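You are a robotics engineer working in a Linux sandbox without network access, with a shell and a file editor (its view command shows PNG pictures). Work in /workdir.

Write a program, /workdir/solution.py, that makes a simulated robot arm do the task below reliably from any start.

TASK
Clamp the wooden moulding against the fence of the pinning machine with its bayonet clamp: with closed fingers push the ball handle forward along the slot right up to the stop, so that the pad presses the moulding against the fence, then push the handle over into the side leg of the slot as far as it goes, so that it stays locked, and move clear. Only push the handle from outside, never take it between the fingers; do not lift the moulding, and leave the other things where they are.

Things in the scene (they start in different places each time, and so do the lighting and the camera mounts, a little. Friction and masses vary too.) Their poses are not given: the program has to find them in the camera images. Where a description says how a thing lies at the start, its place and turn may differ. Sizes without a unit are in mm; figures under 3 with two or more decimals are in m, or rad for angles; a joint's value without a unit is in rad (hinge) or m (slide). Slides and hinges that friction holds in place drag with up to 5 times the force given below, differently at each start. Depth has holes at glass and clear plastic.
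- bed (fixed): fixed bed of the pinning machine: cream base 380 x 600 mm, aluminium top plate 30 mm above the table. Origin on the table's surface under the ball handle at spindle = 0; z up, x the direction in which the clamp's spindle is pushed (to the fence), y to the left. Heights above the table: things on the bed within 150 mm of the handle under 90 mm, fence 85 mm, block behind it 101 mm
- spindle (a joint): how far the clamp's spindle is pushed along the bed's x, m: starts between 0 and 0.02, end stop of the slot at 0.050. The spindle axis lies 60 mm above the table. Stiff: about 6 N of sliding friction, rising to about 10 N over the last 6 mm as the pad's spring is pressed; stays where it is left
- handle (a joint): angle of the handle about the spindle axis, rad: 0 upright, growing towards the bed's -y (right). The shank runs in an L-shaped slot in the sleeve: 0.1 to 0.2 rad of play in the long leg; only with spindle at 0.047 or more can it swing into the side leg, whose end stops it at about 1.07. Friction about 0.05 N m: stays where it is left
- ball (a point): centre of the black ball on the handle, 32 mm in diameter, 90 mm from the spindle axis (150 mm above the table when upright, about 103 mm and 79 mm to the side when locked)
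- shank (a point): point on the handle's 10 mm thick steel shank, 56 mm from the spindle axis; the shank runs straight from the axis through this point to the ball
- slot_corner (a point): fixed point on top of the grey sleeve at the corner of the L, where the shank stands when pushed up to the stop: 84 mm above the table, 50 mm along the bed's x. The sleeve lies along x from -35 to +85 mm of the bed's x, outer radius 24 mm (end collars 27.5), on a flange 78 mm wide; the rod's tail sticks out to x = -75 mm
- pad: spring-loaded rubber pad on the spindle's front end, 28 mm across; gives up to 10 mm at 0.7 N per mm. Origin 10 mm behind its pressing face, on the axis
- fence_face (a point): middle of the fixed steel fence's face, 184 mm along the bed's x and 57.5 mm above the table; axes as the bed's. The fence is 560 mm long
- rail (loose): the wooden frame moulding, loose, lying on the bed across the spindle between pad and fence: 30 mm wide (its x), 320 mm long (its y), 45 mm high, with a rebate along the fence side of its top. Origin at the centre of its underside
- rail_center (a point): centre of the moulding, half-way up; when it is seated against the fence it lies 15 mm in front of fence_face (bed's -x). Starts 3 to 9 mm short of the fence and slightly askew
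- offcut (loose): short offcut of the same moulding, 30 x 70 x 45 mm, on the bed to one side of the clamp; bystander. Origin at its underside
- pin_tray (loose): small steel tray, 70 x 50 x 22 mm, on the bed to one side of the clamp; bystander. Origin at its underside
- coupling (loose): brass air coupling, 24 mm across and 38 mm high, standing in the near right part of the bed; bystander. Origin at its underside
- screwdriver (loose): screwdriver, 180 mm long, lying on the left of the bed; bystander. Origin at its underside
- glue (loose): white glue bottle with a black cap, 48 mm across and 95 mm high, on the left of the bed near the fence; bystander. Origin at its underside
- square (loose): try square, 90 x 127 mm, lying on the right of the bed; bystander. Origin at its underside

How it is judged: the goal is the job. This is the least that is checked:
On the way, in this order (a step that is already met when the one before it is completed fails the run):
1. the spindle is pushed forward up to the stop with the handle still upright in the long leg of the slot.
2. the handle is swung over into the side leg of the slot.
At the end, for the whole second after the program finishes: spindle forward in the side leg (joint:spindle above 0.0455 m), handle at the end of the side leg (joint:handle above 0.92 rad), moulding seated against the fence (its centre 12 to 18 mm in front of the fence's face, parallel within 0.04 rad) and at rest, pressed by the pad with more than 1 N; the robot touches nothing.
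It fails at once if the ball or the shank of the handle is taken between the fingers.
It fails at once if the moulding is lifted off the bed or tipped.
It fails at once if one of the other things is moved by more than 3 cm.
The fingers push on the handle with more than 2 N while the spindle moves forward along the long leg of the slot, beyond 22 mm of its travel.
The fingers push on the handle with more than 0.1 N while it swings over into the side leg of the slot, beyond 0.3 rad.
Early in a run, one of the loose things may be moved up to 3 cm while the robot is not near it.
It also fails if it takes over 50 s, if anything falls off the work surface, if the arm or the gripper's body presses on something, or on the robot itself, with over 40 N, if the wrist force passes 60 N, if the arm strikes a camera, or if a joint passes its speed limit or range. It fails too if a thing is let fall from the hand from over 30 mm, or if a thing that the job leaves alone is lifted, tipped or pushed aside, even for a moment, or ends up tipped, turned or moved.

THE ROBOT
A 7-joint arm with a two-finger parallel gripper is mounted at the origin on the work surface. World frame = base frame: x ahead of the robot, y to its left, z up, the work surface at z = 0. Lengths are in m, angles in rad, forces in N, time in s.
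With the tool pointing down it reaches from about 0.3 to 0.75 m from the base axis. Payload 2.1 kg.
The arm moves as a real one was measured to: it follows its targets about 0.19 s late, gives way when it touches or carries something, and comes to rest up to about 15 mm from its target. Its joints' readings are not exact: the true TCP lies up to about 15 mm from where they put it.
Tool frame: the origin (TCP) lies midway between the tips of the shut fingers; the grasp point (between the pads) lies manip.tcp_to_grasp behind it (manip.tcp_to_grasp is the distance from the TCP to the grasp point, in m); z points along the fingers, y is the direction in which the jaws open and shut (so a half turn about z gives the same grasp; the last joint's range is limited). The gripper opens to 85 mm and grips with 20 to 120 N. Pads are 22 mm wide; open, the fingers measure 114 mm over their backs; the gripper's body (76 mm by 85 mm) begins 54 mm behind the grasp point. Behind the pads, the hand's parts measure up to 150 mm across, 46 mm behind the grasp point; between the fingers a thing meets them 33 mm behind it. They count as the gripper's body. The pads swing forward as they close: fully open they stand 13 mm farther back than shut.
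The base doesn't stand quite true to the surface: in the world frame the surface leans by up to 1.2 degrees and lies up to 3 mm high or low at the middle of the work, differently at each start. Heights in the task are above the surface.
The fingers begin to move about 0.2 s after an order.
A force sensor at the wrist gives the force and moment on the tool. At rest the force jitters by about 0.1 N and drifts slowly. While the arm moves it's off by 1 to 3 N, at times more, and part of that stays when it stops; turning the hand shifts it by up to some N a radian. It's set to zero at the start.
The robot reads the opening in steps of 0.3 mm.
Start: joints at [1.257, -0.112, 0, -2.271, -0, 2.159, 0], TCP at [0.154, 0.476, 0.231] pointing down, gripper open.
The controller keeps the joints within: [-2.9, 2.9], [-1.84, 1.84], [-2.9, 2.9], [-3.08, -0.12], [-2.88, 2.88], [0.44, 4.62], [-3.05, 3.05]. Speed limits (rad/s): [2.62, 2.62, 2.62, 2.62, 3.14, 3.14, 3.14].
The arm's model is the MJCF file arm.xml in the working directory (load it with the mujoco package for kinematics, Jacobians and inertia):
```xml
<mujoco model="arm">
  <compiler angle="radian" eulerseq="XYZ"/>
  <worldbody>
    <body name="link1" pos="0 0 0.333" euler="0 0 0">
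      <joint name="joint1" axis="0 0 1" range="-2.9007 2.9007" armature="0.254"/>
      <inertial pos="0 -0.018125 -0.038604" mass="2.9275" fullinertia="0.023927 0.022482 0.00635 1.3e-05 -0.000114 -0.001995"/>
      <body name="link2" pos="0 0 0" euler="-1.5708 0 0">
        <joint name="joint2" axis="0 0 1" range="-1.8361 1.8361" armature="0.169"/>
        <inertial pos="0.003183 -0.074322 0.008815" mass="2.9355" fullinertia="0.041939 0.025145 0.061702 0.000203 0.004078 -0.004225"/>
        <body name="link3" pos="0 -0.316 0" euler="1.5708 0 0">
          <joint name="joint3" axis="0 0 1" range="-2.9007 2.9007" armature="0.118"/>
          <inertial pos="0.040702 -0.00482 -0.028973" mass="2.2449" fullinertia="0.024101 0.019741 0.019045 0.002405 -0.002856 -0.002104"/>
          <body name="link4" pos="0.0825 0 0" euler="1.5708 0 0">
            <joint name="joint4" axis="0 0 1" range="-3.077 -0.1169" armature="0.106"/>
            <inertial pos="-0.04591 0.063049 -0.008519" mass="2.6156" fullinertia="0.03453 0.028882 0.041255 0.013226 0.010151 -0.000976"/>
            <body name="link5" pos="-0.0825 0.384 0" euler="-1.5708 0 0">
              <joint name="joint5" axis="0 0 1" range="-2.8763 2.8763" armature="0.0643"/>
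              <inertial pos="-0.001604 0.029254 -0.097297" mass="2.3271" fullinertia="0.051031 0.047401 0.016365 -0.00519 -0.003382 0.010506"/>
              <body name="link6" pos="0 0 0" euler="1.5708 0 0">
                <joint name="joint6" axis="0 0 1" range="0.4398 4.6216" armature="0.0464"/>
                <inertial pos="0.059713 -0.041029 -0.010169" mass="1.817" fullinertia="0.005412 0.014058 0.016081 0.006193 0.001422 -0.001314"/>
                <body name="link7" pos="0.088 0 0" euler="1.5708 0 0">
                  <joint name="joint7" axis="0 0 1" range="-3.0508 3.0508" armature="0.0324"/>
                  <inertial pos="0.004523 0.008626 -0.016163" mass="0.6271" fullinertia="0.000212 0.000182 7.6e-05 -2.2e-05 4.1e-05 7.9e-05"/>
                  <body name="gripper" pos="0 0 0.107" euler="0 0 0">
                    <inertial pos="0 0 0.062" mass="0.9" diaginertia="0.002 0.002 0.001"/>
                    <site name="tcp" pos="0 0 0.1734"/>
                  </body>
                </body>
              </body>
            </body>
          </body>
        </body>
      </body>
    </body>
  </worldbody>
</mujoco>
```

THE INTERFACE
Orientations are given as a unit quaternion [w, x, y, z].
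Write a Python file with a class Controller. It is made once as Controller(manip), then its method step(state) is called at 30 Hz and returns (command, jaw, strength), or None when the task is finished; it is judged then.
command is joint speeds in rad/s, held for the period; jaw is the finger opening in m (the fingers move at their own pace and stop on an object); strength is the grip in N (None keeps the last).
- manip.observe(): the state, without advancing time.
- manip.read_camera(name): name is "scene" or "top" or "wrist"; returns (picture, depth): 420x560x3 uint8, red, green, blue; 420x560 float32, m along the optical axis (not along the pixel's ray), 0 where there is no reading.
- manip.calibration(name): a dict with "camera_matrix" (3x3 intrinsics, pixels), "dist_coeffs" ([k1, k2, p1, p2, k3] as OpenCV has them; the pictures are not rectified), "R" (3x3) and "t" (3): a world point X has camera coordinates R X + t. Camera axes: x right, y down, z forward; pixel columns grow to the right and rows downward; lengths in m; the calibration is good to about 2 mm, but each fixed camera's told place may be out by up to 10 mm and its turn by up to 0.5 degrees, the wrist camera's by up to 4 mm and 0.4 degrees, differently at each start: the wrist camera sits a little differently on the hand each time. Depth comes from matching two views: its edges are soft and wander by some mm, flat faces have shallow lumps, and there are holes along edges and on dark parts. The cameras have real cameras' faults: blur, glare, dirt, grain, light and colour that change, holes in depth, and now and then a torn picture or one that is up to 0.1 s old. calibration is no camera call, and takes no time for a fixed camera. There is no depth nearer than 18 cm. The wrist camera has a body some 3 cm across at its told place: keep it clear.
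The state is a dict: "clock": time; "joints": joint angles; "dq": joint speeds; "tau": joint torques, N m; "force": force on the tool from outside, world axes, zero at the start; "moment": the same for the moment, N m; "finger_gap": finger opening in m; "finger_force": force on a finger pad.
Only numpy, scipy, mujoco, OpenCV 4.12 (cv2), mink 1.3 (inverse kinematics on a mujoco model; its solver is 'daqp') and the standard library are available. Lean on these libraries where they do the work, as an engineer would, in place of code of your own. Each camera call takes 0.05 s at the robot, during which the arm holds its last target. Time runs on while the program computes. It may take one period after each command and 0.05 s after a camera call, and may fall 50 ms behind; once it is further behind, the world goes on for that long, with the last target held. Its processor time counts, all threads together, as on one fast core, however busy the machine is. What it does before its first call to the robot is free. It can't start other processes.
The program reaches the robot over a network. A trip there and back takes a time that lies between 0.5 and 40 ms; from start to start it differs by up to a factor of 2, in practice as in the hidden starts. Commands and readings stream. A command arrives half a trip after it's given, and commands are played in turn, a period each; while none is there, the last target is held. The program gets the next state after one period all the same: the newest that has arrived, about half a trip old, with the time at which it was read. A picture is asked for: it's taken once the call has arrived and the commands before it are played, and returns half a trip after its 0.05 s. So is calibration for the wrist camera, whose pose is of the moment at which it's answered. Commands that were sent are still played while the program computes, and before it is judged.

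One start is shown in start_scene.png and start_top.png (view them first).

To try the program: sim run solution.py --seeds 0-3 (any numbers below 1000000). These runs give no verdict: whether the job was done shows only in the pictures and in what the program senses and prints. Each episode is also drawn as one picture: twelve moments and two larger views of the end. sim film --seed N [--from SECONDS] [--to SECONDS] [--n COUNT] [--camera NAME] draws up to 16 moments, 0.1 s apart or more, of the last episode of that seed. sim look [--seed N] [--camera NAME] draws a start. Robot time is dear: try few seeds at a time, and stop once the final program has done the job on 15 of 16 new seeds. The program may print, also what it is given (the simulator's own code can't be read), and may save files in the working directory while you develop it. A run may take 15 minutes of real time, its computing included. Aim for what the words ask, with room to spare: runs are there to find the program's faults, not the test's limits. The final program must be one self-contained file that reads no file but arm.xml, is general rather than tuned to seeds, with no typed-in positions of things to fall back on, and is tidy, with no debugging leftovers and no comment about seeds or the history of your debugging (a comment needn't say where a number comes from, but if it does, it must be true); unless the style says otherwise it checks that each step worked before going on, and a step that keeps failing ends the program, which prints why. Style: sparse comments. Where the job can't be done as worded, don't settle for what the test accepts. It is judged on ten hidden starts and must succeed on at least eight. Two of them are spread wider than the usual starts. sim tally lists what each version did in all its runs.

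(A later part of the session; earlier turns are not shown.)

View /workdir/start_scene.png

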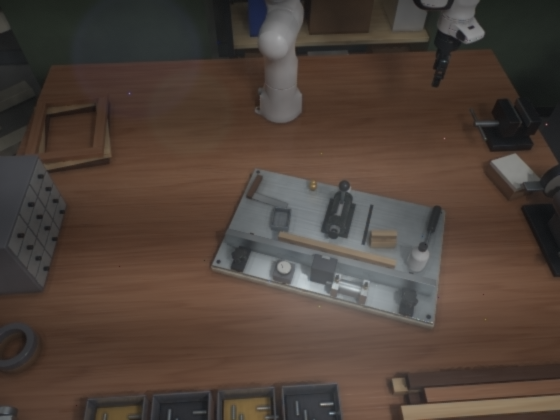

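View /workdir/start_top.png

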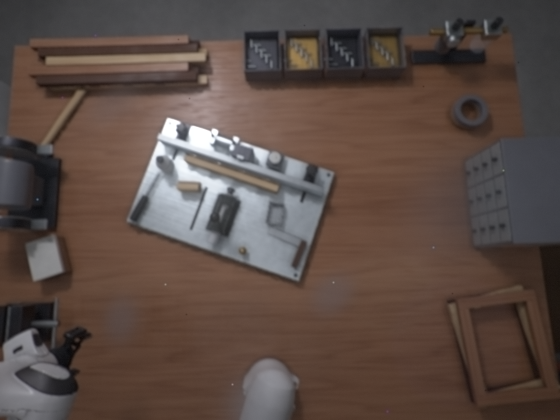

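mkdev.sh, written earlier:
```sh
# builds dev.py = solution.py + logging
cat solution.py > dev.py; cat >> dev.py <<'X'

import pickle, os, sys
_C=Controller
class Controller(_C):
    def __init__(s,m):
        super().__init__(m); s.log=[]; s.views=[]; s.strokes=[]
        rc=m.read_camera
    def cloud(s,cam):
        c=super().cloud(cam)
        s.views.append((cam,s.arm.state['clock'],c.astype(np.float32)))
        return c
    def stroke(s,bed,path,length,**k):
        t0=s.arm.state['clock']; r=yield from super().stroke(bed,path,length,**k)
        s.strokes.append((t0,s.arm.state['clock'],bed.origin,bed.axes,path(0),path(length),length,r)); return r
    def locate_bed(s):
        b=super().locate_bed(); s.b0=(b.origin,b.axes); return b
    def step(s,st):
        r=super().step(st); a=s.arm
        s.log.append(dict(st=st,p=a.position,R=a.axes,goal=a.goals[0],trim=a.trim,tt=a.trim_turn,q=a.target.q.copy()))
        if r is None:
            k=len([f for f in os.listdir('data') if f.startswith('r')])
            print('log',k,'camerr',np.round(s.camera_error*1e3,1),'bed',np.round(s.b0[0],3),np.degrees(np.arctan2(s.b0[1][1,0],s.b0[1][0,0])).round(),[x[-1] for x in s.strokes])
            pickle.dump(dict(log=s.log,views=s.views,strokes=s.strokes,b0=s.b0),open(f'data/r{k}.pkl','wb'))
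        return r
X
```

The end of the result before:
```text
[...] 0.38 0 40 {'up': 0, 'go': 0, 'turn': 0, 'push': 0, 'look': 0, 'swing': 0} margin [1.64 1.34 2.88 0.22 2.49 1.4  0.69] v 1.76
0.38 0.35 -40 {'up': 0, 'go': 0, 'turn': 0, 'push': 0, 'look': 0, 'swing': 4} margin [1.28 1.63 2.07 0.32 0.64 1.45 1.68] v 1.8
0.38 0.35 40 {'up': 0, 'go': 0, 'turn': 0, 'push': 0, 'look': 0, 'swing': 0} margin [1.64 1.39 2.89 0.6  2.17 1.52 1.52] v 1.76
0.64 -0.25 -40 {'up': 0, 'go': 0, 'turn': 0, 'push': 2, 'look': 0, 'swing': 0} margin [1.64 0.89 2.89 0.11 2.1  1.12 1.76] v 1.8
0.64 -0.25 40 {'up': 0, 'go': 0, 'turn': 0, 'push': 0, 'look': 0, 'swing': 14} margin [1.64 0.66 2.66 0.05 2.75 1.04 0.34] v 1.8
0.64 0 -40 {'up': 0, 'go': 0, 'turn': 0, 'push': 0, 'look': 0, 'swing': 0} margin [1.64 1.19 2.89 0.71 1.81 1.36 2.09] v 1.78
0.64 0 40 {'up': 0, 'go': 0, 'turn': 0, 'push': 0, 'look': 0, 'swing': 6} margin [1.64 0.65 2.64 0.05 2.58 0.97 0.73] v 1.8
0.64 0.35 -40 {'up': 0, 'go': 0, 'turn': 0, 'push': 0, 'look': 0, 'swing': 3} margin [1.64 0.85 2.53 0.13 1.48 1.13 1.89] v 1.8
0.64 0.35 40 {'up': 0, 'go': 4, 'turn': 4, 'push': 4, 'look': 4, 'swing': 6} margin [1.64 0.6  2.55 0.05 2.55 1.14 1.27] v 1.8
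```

```bash
cd /workdir; cat solution.py > fault.py; cat >> fault.py <<'E'

_C=Controller
class Controller(_C):
    n=0
    def press(s,pose,length,speed,extra):
        s.n+=1
        g=super().press(pose,length,speed,extra)
        if s.n in (1,3):
            end,_,d=pose(length)
            for v in g:
                yield v
                if (end-s.arm.position)@d<.012: break
            return False,d
        return (yield from g)
E
sim run fault.py --seeds 20; cat solution.py | sed -n 1,50p
```

```text
seed 20: ran (44.53 s, 0.17 s of it while the program computed)
  peaks (forces smoothed over 0.04 s; joint_speed as a share of its limit): {'wrist_N': 27.69, 'joint_speed': 0.6}
  printed:
    Found: spindle 12.6 mm, handle 0.02 rad, moulding 7.3 mm from the fence, -0.018 rad askew
    Pushed: spindle 41.1 mm, handle 0.04 rad, moulding 3.4 mm from the fence, -0.005 rad askew
    Pushed: spindle 50.1 mm, handle 0.06 rad, moulding -0.4 mm from the fence, 0.004 rad askew
    Swung: spindle 50.0 mm, handle 0.95 rad, moulding -0.5 mm from the fence, 0.003 rad askew
    Swung: spindle 50.0 mm, handle 1.06 rad, moulding -0.1 mm from the fence, 0.005 rad askew
    Clamped and locked.
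seed 20 drawn, picture: /workdir/pics/film_18_20.png
1 run
"""Close the bayonet clamp by pushing its ball handle with the back of the shut fingers."""
from collections import deque
from dataclasses import dataclass

import cv2
import mink
import mujoco
import numpy as np
from scipy.optimize import least_squares
from scipy.spatial.transform import Rotation, Slerp

cv2.setNumThreads(1)

DT = 1 / 30
LAG_STEPS = 7
TRIM_P, TRIM_I = 0.4, 3.5
TRIM_LIMIT = np.repeat([0.06, 0.35], 3)
MAX_LEAD = 0.13
MAX_OVERRUN = 0.018
STOP_WINDOW = 0.008
GRIP = 120.0
STOP_FORCE_CAP = 42.0
FORCE_LIMIT = 52.0
ATTEMPTS = 3
LAST_ATTEMPT_TIME = 37.0

# Geometry in the bed's frame.
PLATE_Z = 0.030
AXIS_Z = 0.060
SLEEVE_RADIUS = 0.024
FENCE_X, FENCE_Z = 0.184, 0.085
RAIL_WIDTH = 0.030
BALL_RADIUS = 0.016
HANDLE_LENGTH = 0.090
STOP_X = 0.050
LOCK_ANGLE = 1.07

# While pushing, the TCP is TOUCH_DISTANCE behind the ball's centre and TIP_OVERLAP below it.
TOUCH_DISTANCE = BALL_RADIUS + 0.013
TIP_OVERLAP = 0.012
STANDOFF = 0.016
LEAN_RATIO = 0.6
SWING_AIM_X = -0.003  # the hand tends to come down a little beyond where the ball was seen
HOVER_Z = 0.19
LOOKOUT = np.array([0.08, 0.0, 0.285])

# Tool orientations in the bed's frame, each with a finger's back facing the way it pushes.
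PUSH_TURN = np.array([[0.0, 1, 0], [1, 0, 0], [0, 0, -1]])
SWING_TURN = np.diag([1.0, -1, -1])
X, Y, Z = np.eye(3)
```

```bash
cd /workdir; sim run solution.py --seeds 100-107
```

```text
seed 100: ran (30.23 s, 0.16 s of it while the program computed)
  peaks (forces smoothed over 0.04 s; joint_speed as a share of its limit): {'wrist_N': 30.26, 'joint_speed': 0.68}
  printed:
    Found: spindle 12.6 mm, handle -0.05 rad, moulding 2.9 mm from the fence, -0.013 rad askew
    Pushed: spindle 49.5 mm, handle -0.07 rad, moulding 0.1 mm from the fence, -0.001 rad askew
    Swung: spindle 49.7 mm, handle 1.06 rad, moulding 0.1 mm from the fence, -0.002 rad askew
    Clamped and locked.
seed 101: ran (30.92 s, 0.15 s of it while the program computed)
  peaks (forces smoothed over 0.04 s; joint_speed as a share of its limit): {'wrist_N': 24.21, 'joint_speed': 0.56}
  printed:
    Found: spindle 15.2 mm, handle -0.01 rad, moulding 8.2 mm from the fence, -0.003 rad askew
    Pushed: spindle 49.3 mm, handle -0.02 rad, moulding 0.3 mm from the fence, 0.002 rad askew
    Swung: spindle 49.4 mm, handle 1.06 rad, moulding 0.4 mm from the fence, 0.002 rad askew
    Clamped and locked.
seed 102: ran (30.47 s, 0.16 s of it while the program computed)
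  peaks (forces smoothed over 0.04 s; joint_speed as a share of its limit): {'wrist_N': 27.71, 'joint_speed': 0.58}
  printed:
    Found: spindle 5.2 mm, handle -0.04 rad, moulding 5.3 mm from the fence, -0.006 rad askew
    Pushed: spindle 49.4 mm, handle -0.03 rad, moulding 0.2 mm from the fence, 0.002 rad askew
    Swung: spindle 49.5 mm, handle 1.06 rad, moulding -0.0 mm from the fence, -0.001 rad askew
    Clamped and locked.
seed 103: ran (30.59 s, 0.17 s of it while the program computed)
  peaks (forces smoothed over 0.04 s; joint_speed as a share of its limit): {'wrist_N': 23.06, 'joint_speed': 0.56}
  printed:
    Found: spindle 9.4 mm, handle 0.02 rad, moulding 3.9 mm from the fence, -0.005 rad askew
    Pushed: spindle 50.5 mm, handle 0.01 rad, moulding -0.3 mm from the fence, 0.000 rad askew
    Swung: spindle 50.1 mm, handle 1.06 rad, moulding -0.1 mm from the fence, 0.002 rad askew
    Clamped and locked.
seed 104: ran (30.72 s, 0.15 s of it while the program computed)
  peaks (forces smoothed over 0.04 s; joint_speed as a share of its limit): {'wrist_N': 26.3, 'joint_speed': 0.61}
  printed:
    Found: spindle 7.3 mm, handle 0.02 rad, moulding 6.6 mm from the fence, 0.006 rad askew
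    Pushed: spindle 50.4 mm, handle 0.02 rad, moulding 0.2 mm from the fence, 0.001 rad askew
    Swung: spindle 50.3 mm, handle 1.06 rad, moulding 0.2 mm from the fence, 0.001 rad askew
    Clamped and locked.
seed 105: ran (30.29 s, 0.16 s of it while the program computed)
  peaks (forces smoothed over 0.04 s; joint_speed as a share of its limit): {'wrist_N': 27.53, 'joint_speed': 0.59}
  printed:
    Found: spindle 10.4 mm, handle 0.01 rad, moulding 6.6 mm from the fence, 0.003 rad askew
    Pushed: spindle 50.1 mm, handle 0.03 rad, moulding 0.3 mm from the fence, -0.004 rad askew
    Swung: spindle 50.5 mm, handle 1.06 rad, moulding 0.4 mm from the fence, -0.002 rad askew
    Clamped and locked.
seed 106: ran (30.97 s, 0.15 s of it while the program computed)
  peaks (forces smoothed over 0.04 s; joint_speed as a share of its limit): {'wrist_N': 27.69, 'joint_speed': 0.55}
  printed:
    Found: spindle 7.4 mm, handle 0.05 rad, moulding 3.0 mm from the fence, 0.009 rad askew
    Pushed: spindle 50.4 mm, handle 0.05 rad, moulding -0.1 mm from the fence, -0.002 rad askew
    Swung: spindle 50.6 mm, handle 1.07 rad, moulding -0.1 mm from the fence, -0.002 rad askew
    Clamped and locked.
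seed 107: ran (31.11 s, 0.16 s of it while the program computed)
  peaks (forces smoothed over 0.04 s; joint_speed as a share of its limit): {'wrist_N': 27.16, 'joint_speed': 0.56}
  printed:
    Found: spindle 2.0 mm, handle -0.02 rad, moulding 6.0 mm from the fence, -0.011 rad askew
    Pushed: spindle 49.9 mm, handle -0.01 rad, moulding 0.4 mm from the fence, -0.001 rad askew
    Swung: spindle 50.2 mm, handle 1.06 rad, moulding 0.1 mm from the fence, -0.002 rad askew
    Clamped and locked.
seed 100 drawn, picture: /workdir/pics/film_26_100.png
seed 101 drawn, picture: /workdir/pics/film_26_101.png
seed 102 drawn, picture: /workdir/pics/film_26_102.png
seed 103 drawn, picture: /workdir/pics/film_26_103.png
seed 104 drawn, picture: /workdir/pics/film_26_104.png
seed 105 drawn, picture: /workdir/pics/film_26_105.png
seed 106 drawn, picture: /workdir/pics/film_26_106.png
seed 107 drawn, picture: /workdir/pics/film_26_107.png
8 run
```

```bash
cd /workdir; sim run solution.py --seeds 108-115 | grep -v drawn; sim tally; python - <<'E'
import cv2,glob,numpy as np
T=[]
for s in range(100,116):
    im=cv2.imread(glob.glob(f'pics/film_*_{s}.png')[0]); T.append(cv2.resize(im[675:,:600],(440,330),interpolation=cv2.INTER_AREA))
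cv2.imwrite('m.png',np.vstack([np.hstack(T[i:i+4]) for i in range(0,16,4)]))
T=[]
for s in range(100,116):
    im=cv2.imread(glob.glob(f'pics/film_*_{s}.png')[0]); T.append(np.hstack([im[50:200,30:300],im[500:650,930:1200]]))
cv2.imwrite('m2.png',np.vstack([np.hstack(T[i:i+2]) for i in range(0,16,2)]))
E
```

View /workdir/m.png

View /workdir/m2.png

```text
seed 108: ran (30.88 s, 0.17 s of it while the program computed)
  peaks (forces smoothed over 0.04 s; joint_speed as a share of its limit): {'wrist_N': 26.88, 'joint_speed': 0.62}
  printed:
    Found: spindle 2.2 mm, handle -0.03 rad, moulding 7.8 mm from the fence, -0.011 rad askew
    Pushed: spindle 49.2 mm, handle -0.02 rad, moulding 0.1 mm from the fence, 0.000 rad askew
    Swung: spindle 49.5 mm, handle 1.06 rad, moulding 0.0 mm from the fence, -0.001 rad askew
    Clamped and locked.
seed 109: ran (30.28 s, 0.17 s of it while the program computed)
  peaks (forces smoothed over 0.04 s; joint_speed as a share of its limit): {'wrist_N': 27.45, 'joint_speed': 0.61}
  printed:
    Found: spindle 8.4 mm, handle -0.02 rad, moulding 5.4 mm from the fence, 0.004 rad askew
    Pushed: spindle 49.9 mm, handle -0.02 rad, moulding 0.1 mm from the fence, -0.001 rad askew
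    Swung: spindle 49.5 mm, handle 1.06 rad, moulding 0.1 mm from the fence, -0.001 rad askew
    Clamped and locked.
seed 110: ran (30.27 s, 0.17 s of it while the program computed)
  peaks (forces smoothed over 0.04 s; joint_speed as a share of its limit): {'wrist_N': 28.07, 'joint_speed': 0.55}
  printed:
    Found: spindle 16.8 mm, handle -0.01 rad, moulding 13.5 mm from the fence, -0.037 rad askew
    Pushed: spindle 50.0 mm, handle -0.02 rad, moulding -0.1 mm from the fence, 0.002 rad askew
    Swung: spindle 49.9 mm, handle 1.07 rad, moulding -0.2 mm from the fence, 0.001 rad askew
    Clamped and locked.
seed 111: ran (31.73 s, 0.17 s of it while the program computed)
  peaks (forces smoothed over 0.04 s; joint_speed as a share of its limit): {'wrist_N': 27.24, 'joint_speed': 0.56}
  printed:
    Found: spindle 3.7 mm, handle -0.04 rad, moulding 5.2 mm from the fence, -0.015 rad askew
    Pushed: spindle 50.0 mm, handle -0.04 rad, moulding 0.2 mm from the fence, -0.001 rad askew
    Swung: spindle 49.8 mm, handle 1.07 rad, moulding 0.3 mm from the fence, 0.000 rad askew
    Clamped and locked.
seed 112: ran (30.51 s, 0.16 s of it while the program computed)
  peaks (forces smoothed over 0.04 s; joint_speed as a share of its limit): {'wrist_N': 35.38, 'joint_speed': 0.68}
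  printed:
    Found: spindle 0.9 mm, handle 0.02 rad, moulding 8.7 mm from the fence, 0.007 rad askew
    Pushed: spindle 50.1 mm, handle -0.03 rad, moulding 0.2 mm from the fence, 0.002 rad askew
    Swung: spindle 49.9 mm, handle 1.06 rad, moulding 0.2 mm from the fence, 0.000 rad askew
    Clamped and locked.
seed 113: ran (30.4 s, 0.16 s of it while the program computed)
  peaks (forces smoothed over 0.04 s; joint_speed as a share of its limit): {'wrist_N': 27.99, 'joint_speed': 0.57}
  printed:
    Found: spindle 12.8 mm, handle -0.01 rad, moulding 6.8 mm from the fence, 0.005 rad askew
    Pushed: spindle 49.4 mm, handle -0.03 rad, moulding 0.0 mm from the fence, -0.002 rad askew
    Swung: spindle 49.7 mm, handle 1.06 rad, moulding 0.1 mm from the fence, -0.003 rad askew
    Clamped and locked.
seed 114: ran (30.58 s, 0.16 s of it while the program computed)
  peaks (forces smoothed over 0.04 s; joint_speed as a share of its limit): {'wrist_N': 27.48, 'joint_speed': 0.55}
  printed:
    Found: spindle 7.3 mm, handle -0.04 rad, moulding 5.5 mm from the fence, -0.005 rad askew
    Pushed: spindle 50.3 mm, handle -0.05 rad, moulding -0.1 mm from the fence, 0.001 rad askew
    Swung: spindle 50.3 mm, handle 1.06 rad, moulding 0.0 mm from the fence, 0.003 rad askew
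    Clamped and locked.
seed 115: ran (30.36 s, 0.15 s of it while the program computed)
  peaks (forces smoothed over 0.04 s; joint_speed as a share of its limit): {'wrist_N': 26.81, 'joint_speed': 0.55}
  printed:
    Found: spindle 13.8 mm, handle -0.01 rad, moulding 9.1 mm from the fence, -0.001 rad askew
    Pushed: spindle 49.4 mm, handle -0.02 rad, moulding -0.1 mm from the fence, -0.000 rad askew
    Swung: spindle 49.1 mm, handle 1.06 rad, moulding 0.2 mm from the fence, 0.000 rad askew
    Clamped and locked.
8 run
version 1, cap.py: 2 runs, on seeds 0-1; peak wrist force 0 N, highest fall 0 mm, largest shift of a thing to be left alone 0 mm
version 2, cap2.py: 2 runs, on seeds 0-1; peak wrist force 1 N, highest fall 0 mm, largest shift of a thing to be left alone 0 mm
version 3, dev.py: 1 runs, on seeds 0; peak wrist force 24 N, highest fall 0 mm, largest shift of a thing to be left alone 0 mm
version 4, dev.py: 4 runs, on seeds 1-4; peak wrist force 28 N, highest fall 0 mm, largest shift of a thing to be left alone 0 mm
version 5, dev.py: 8 runs, on seeds 10-17; peak wrist force 28 N, highest fall 0 mm, largest shift of a thing to be left alone 0 mm
version 6, fault.py: 1 runs, on seeds 20; peak wrist force 28 N, highest fall 0 mm, largest shift of a thing to be left alone 0 mm
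version 7, solution.py as it stands: 16 runs, on seeds 100-115; peak wrist force 35 N, highest fall 0 mm, largest shift of a thing to be left alone 0 mm
```

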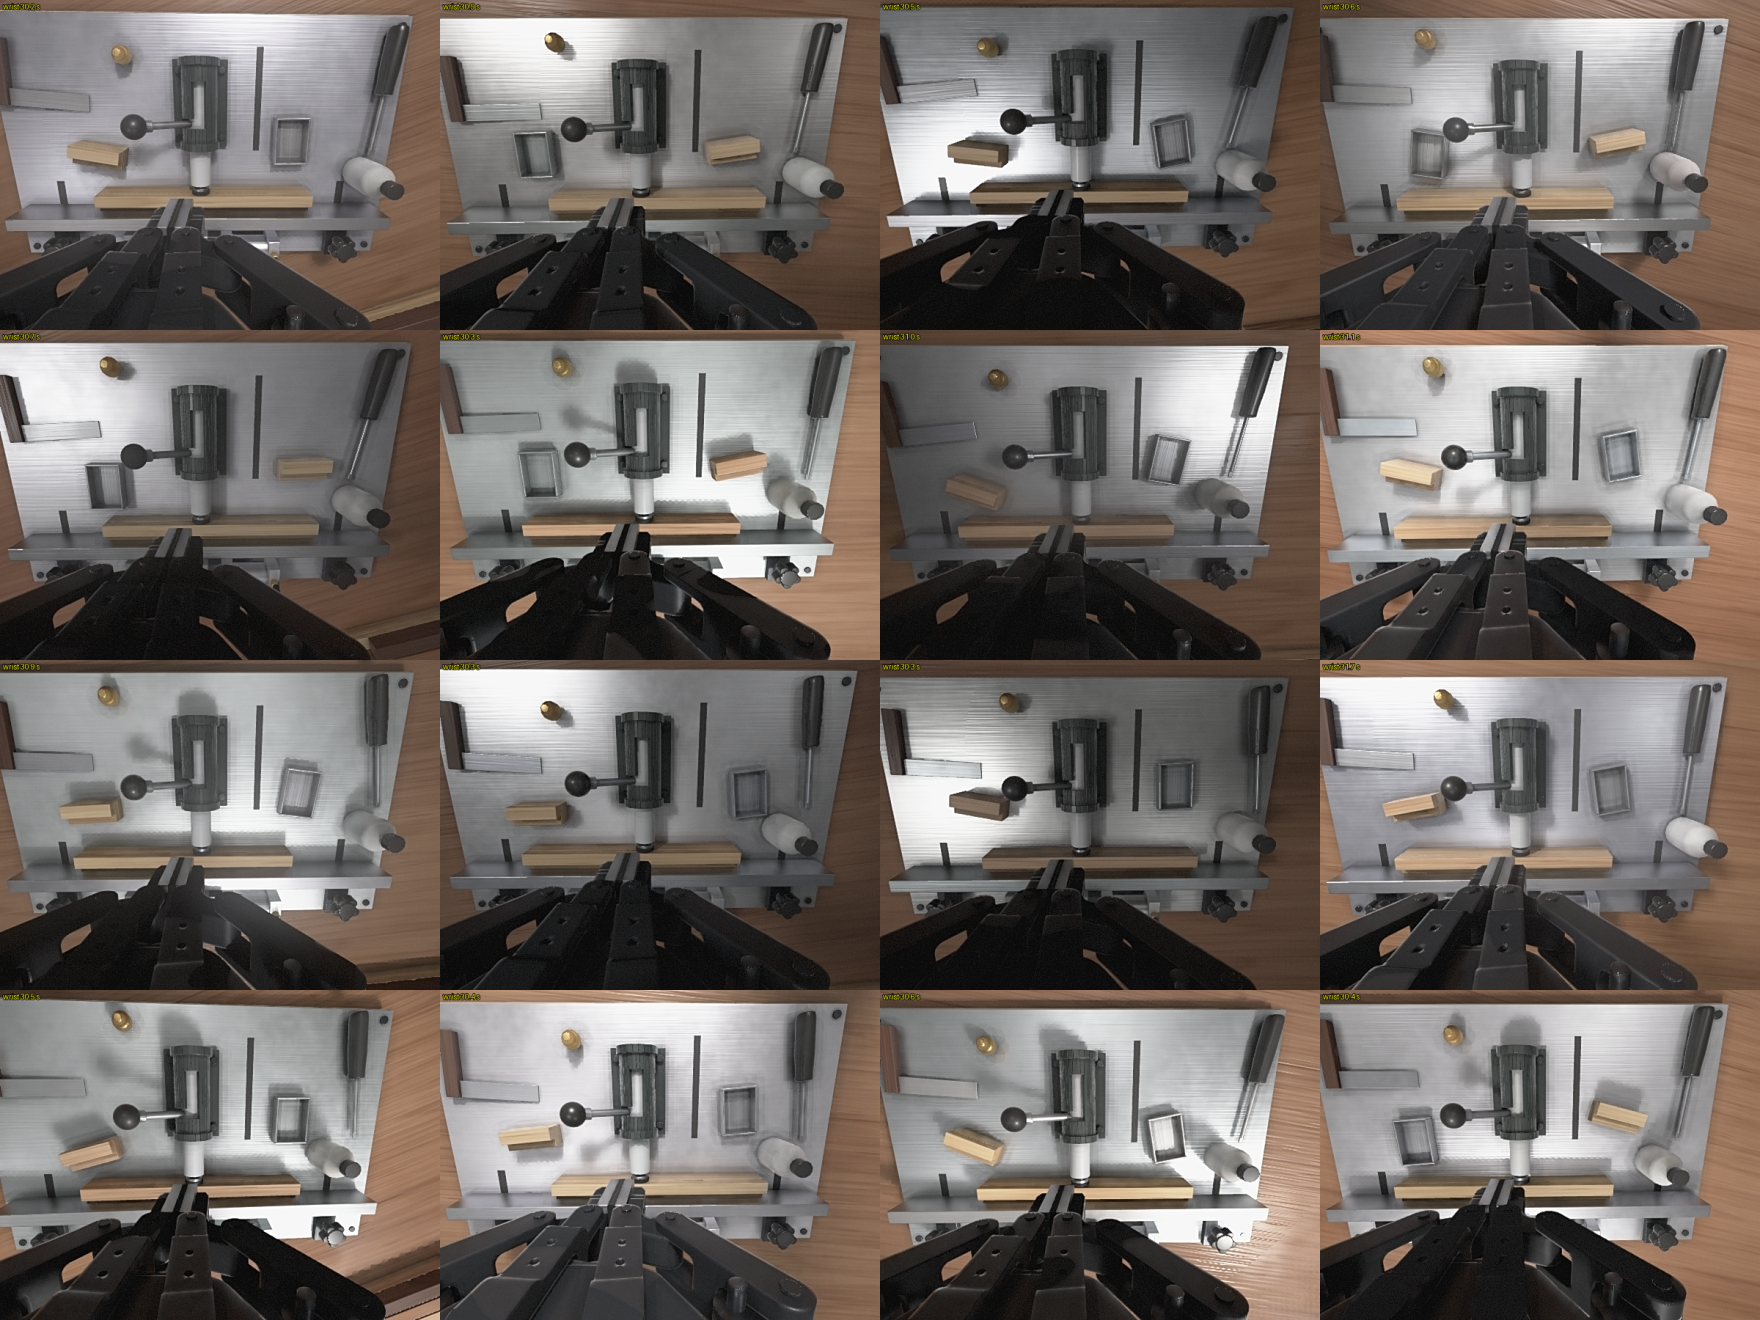

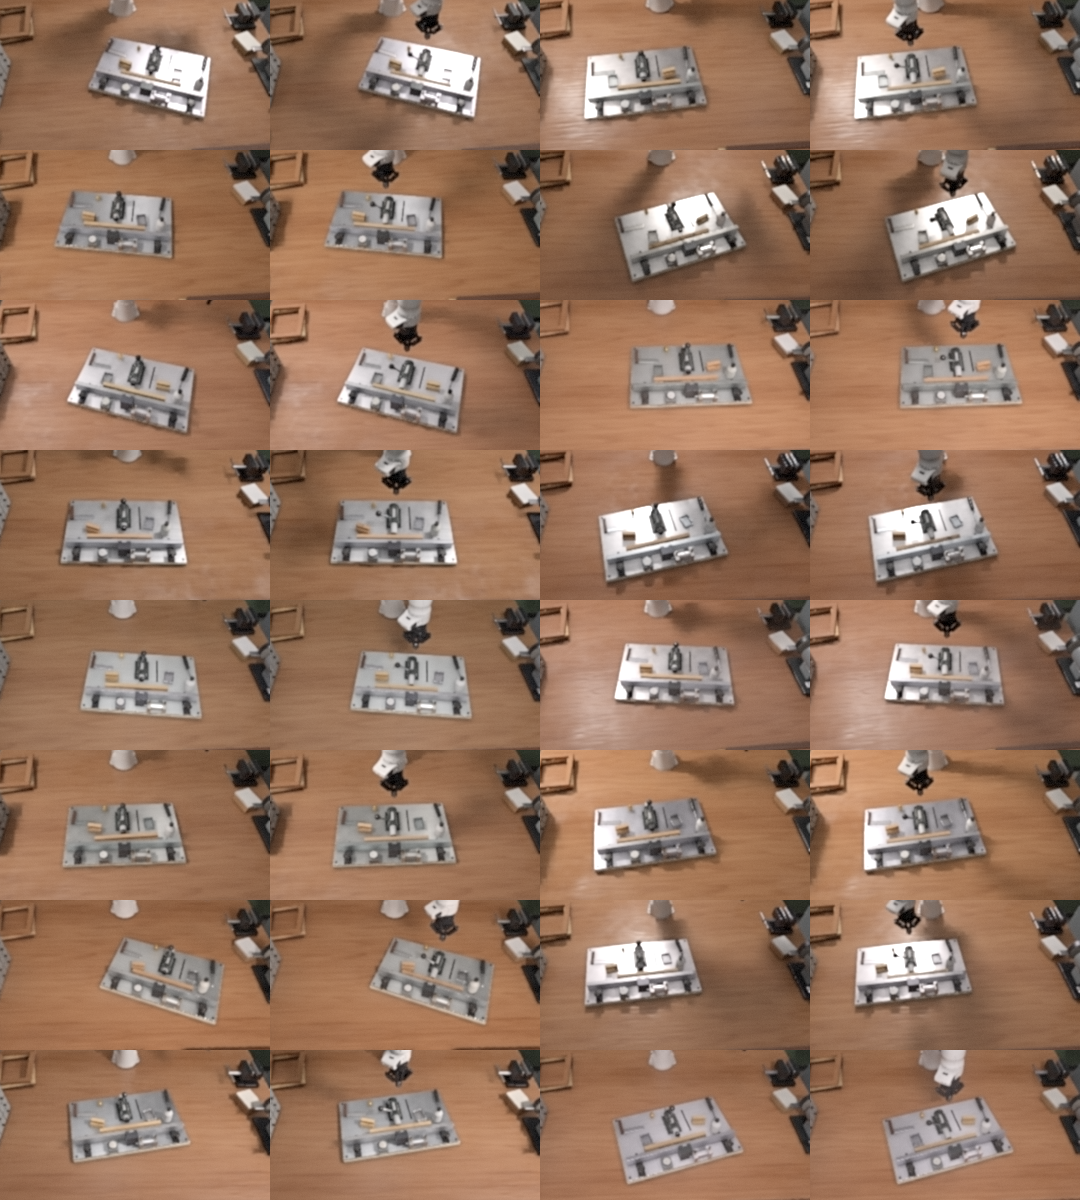

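```bash
cd /workdir; sim film --seed 112 --from 7 --to 27 --n 16 --camera wrist; rm -rf cap.py cap2.py base.py t1.py t2.py t3.py fault.py dev.py mkdev.sh show.py summ.py stress.py stress2.py viz.py data m2.png __pycache__; cp $(ls -t pics/part_*_112.png | head -1) m.png; ls
```

View /workdir/m.png

```text
picture: /workdir/pics/part_3_112.png
arm.xml
m.png
pics
solution.py
start_scene.png
start_top.png
```

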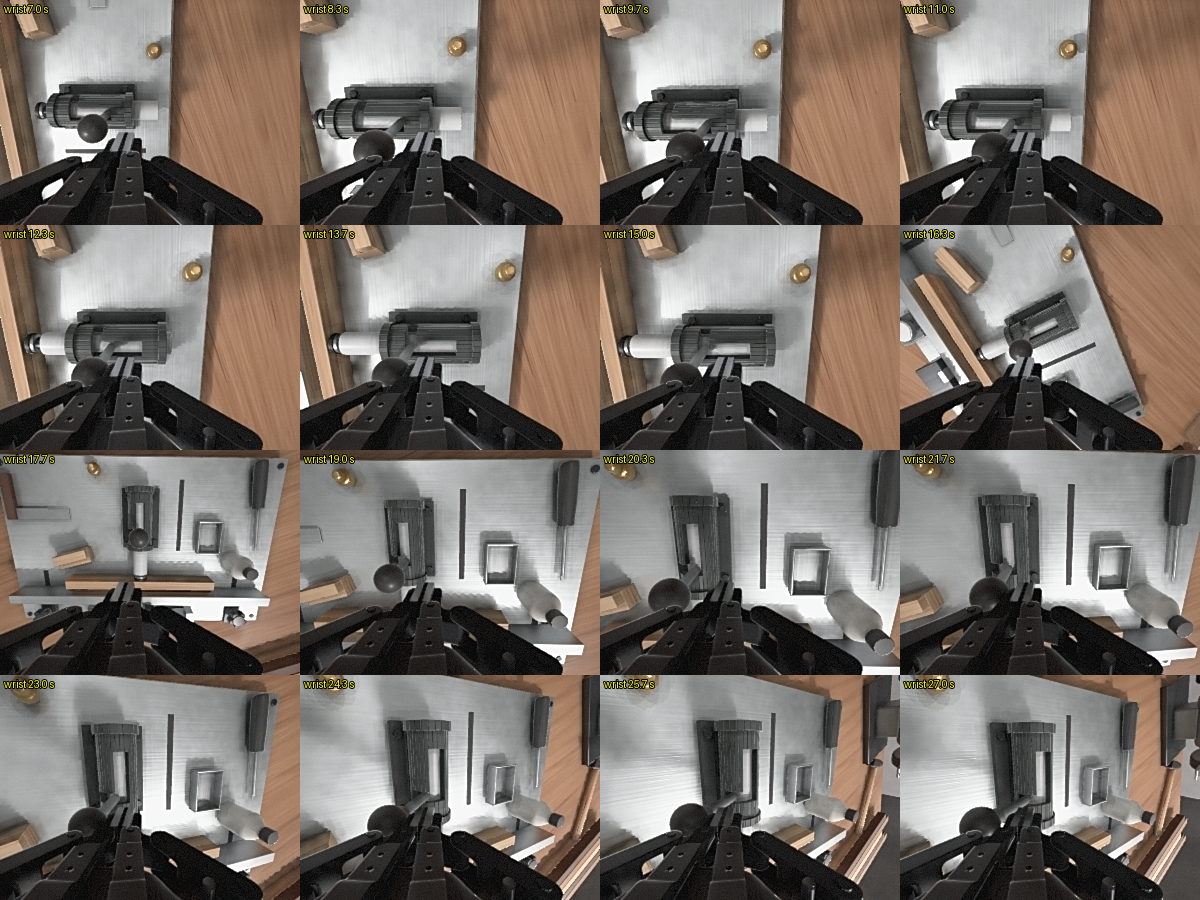

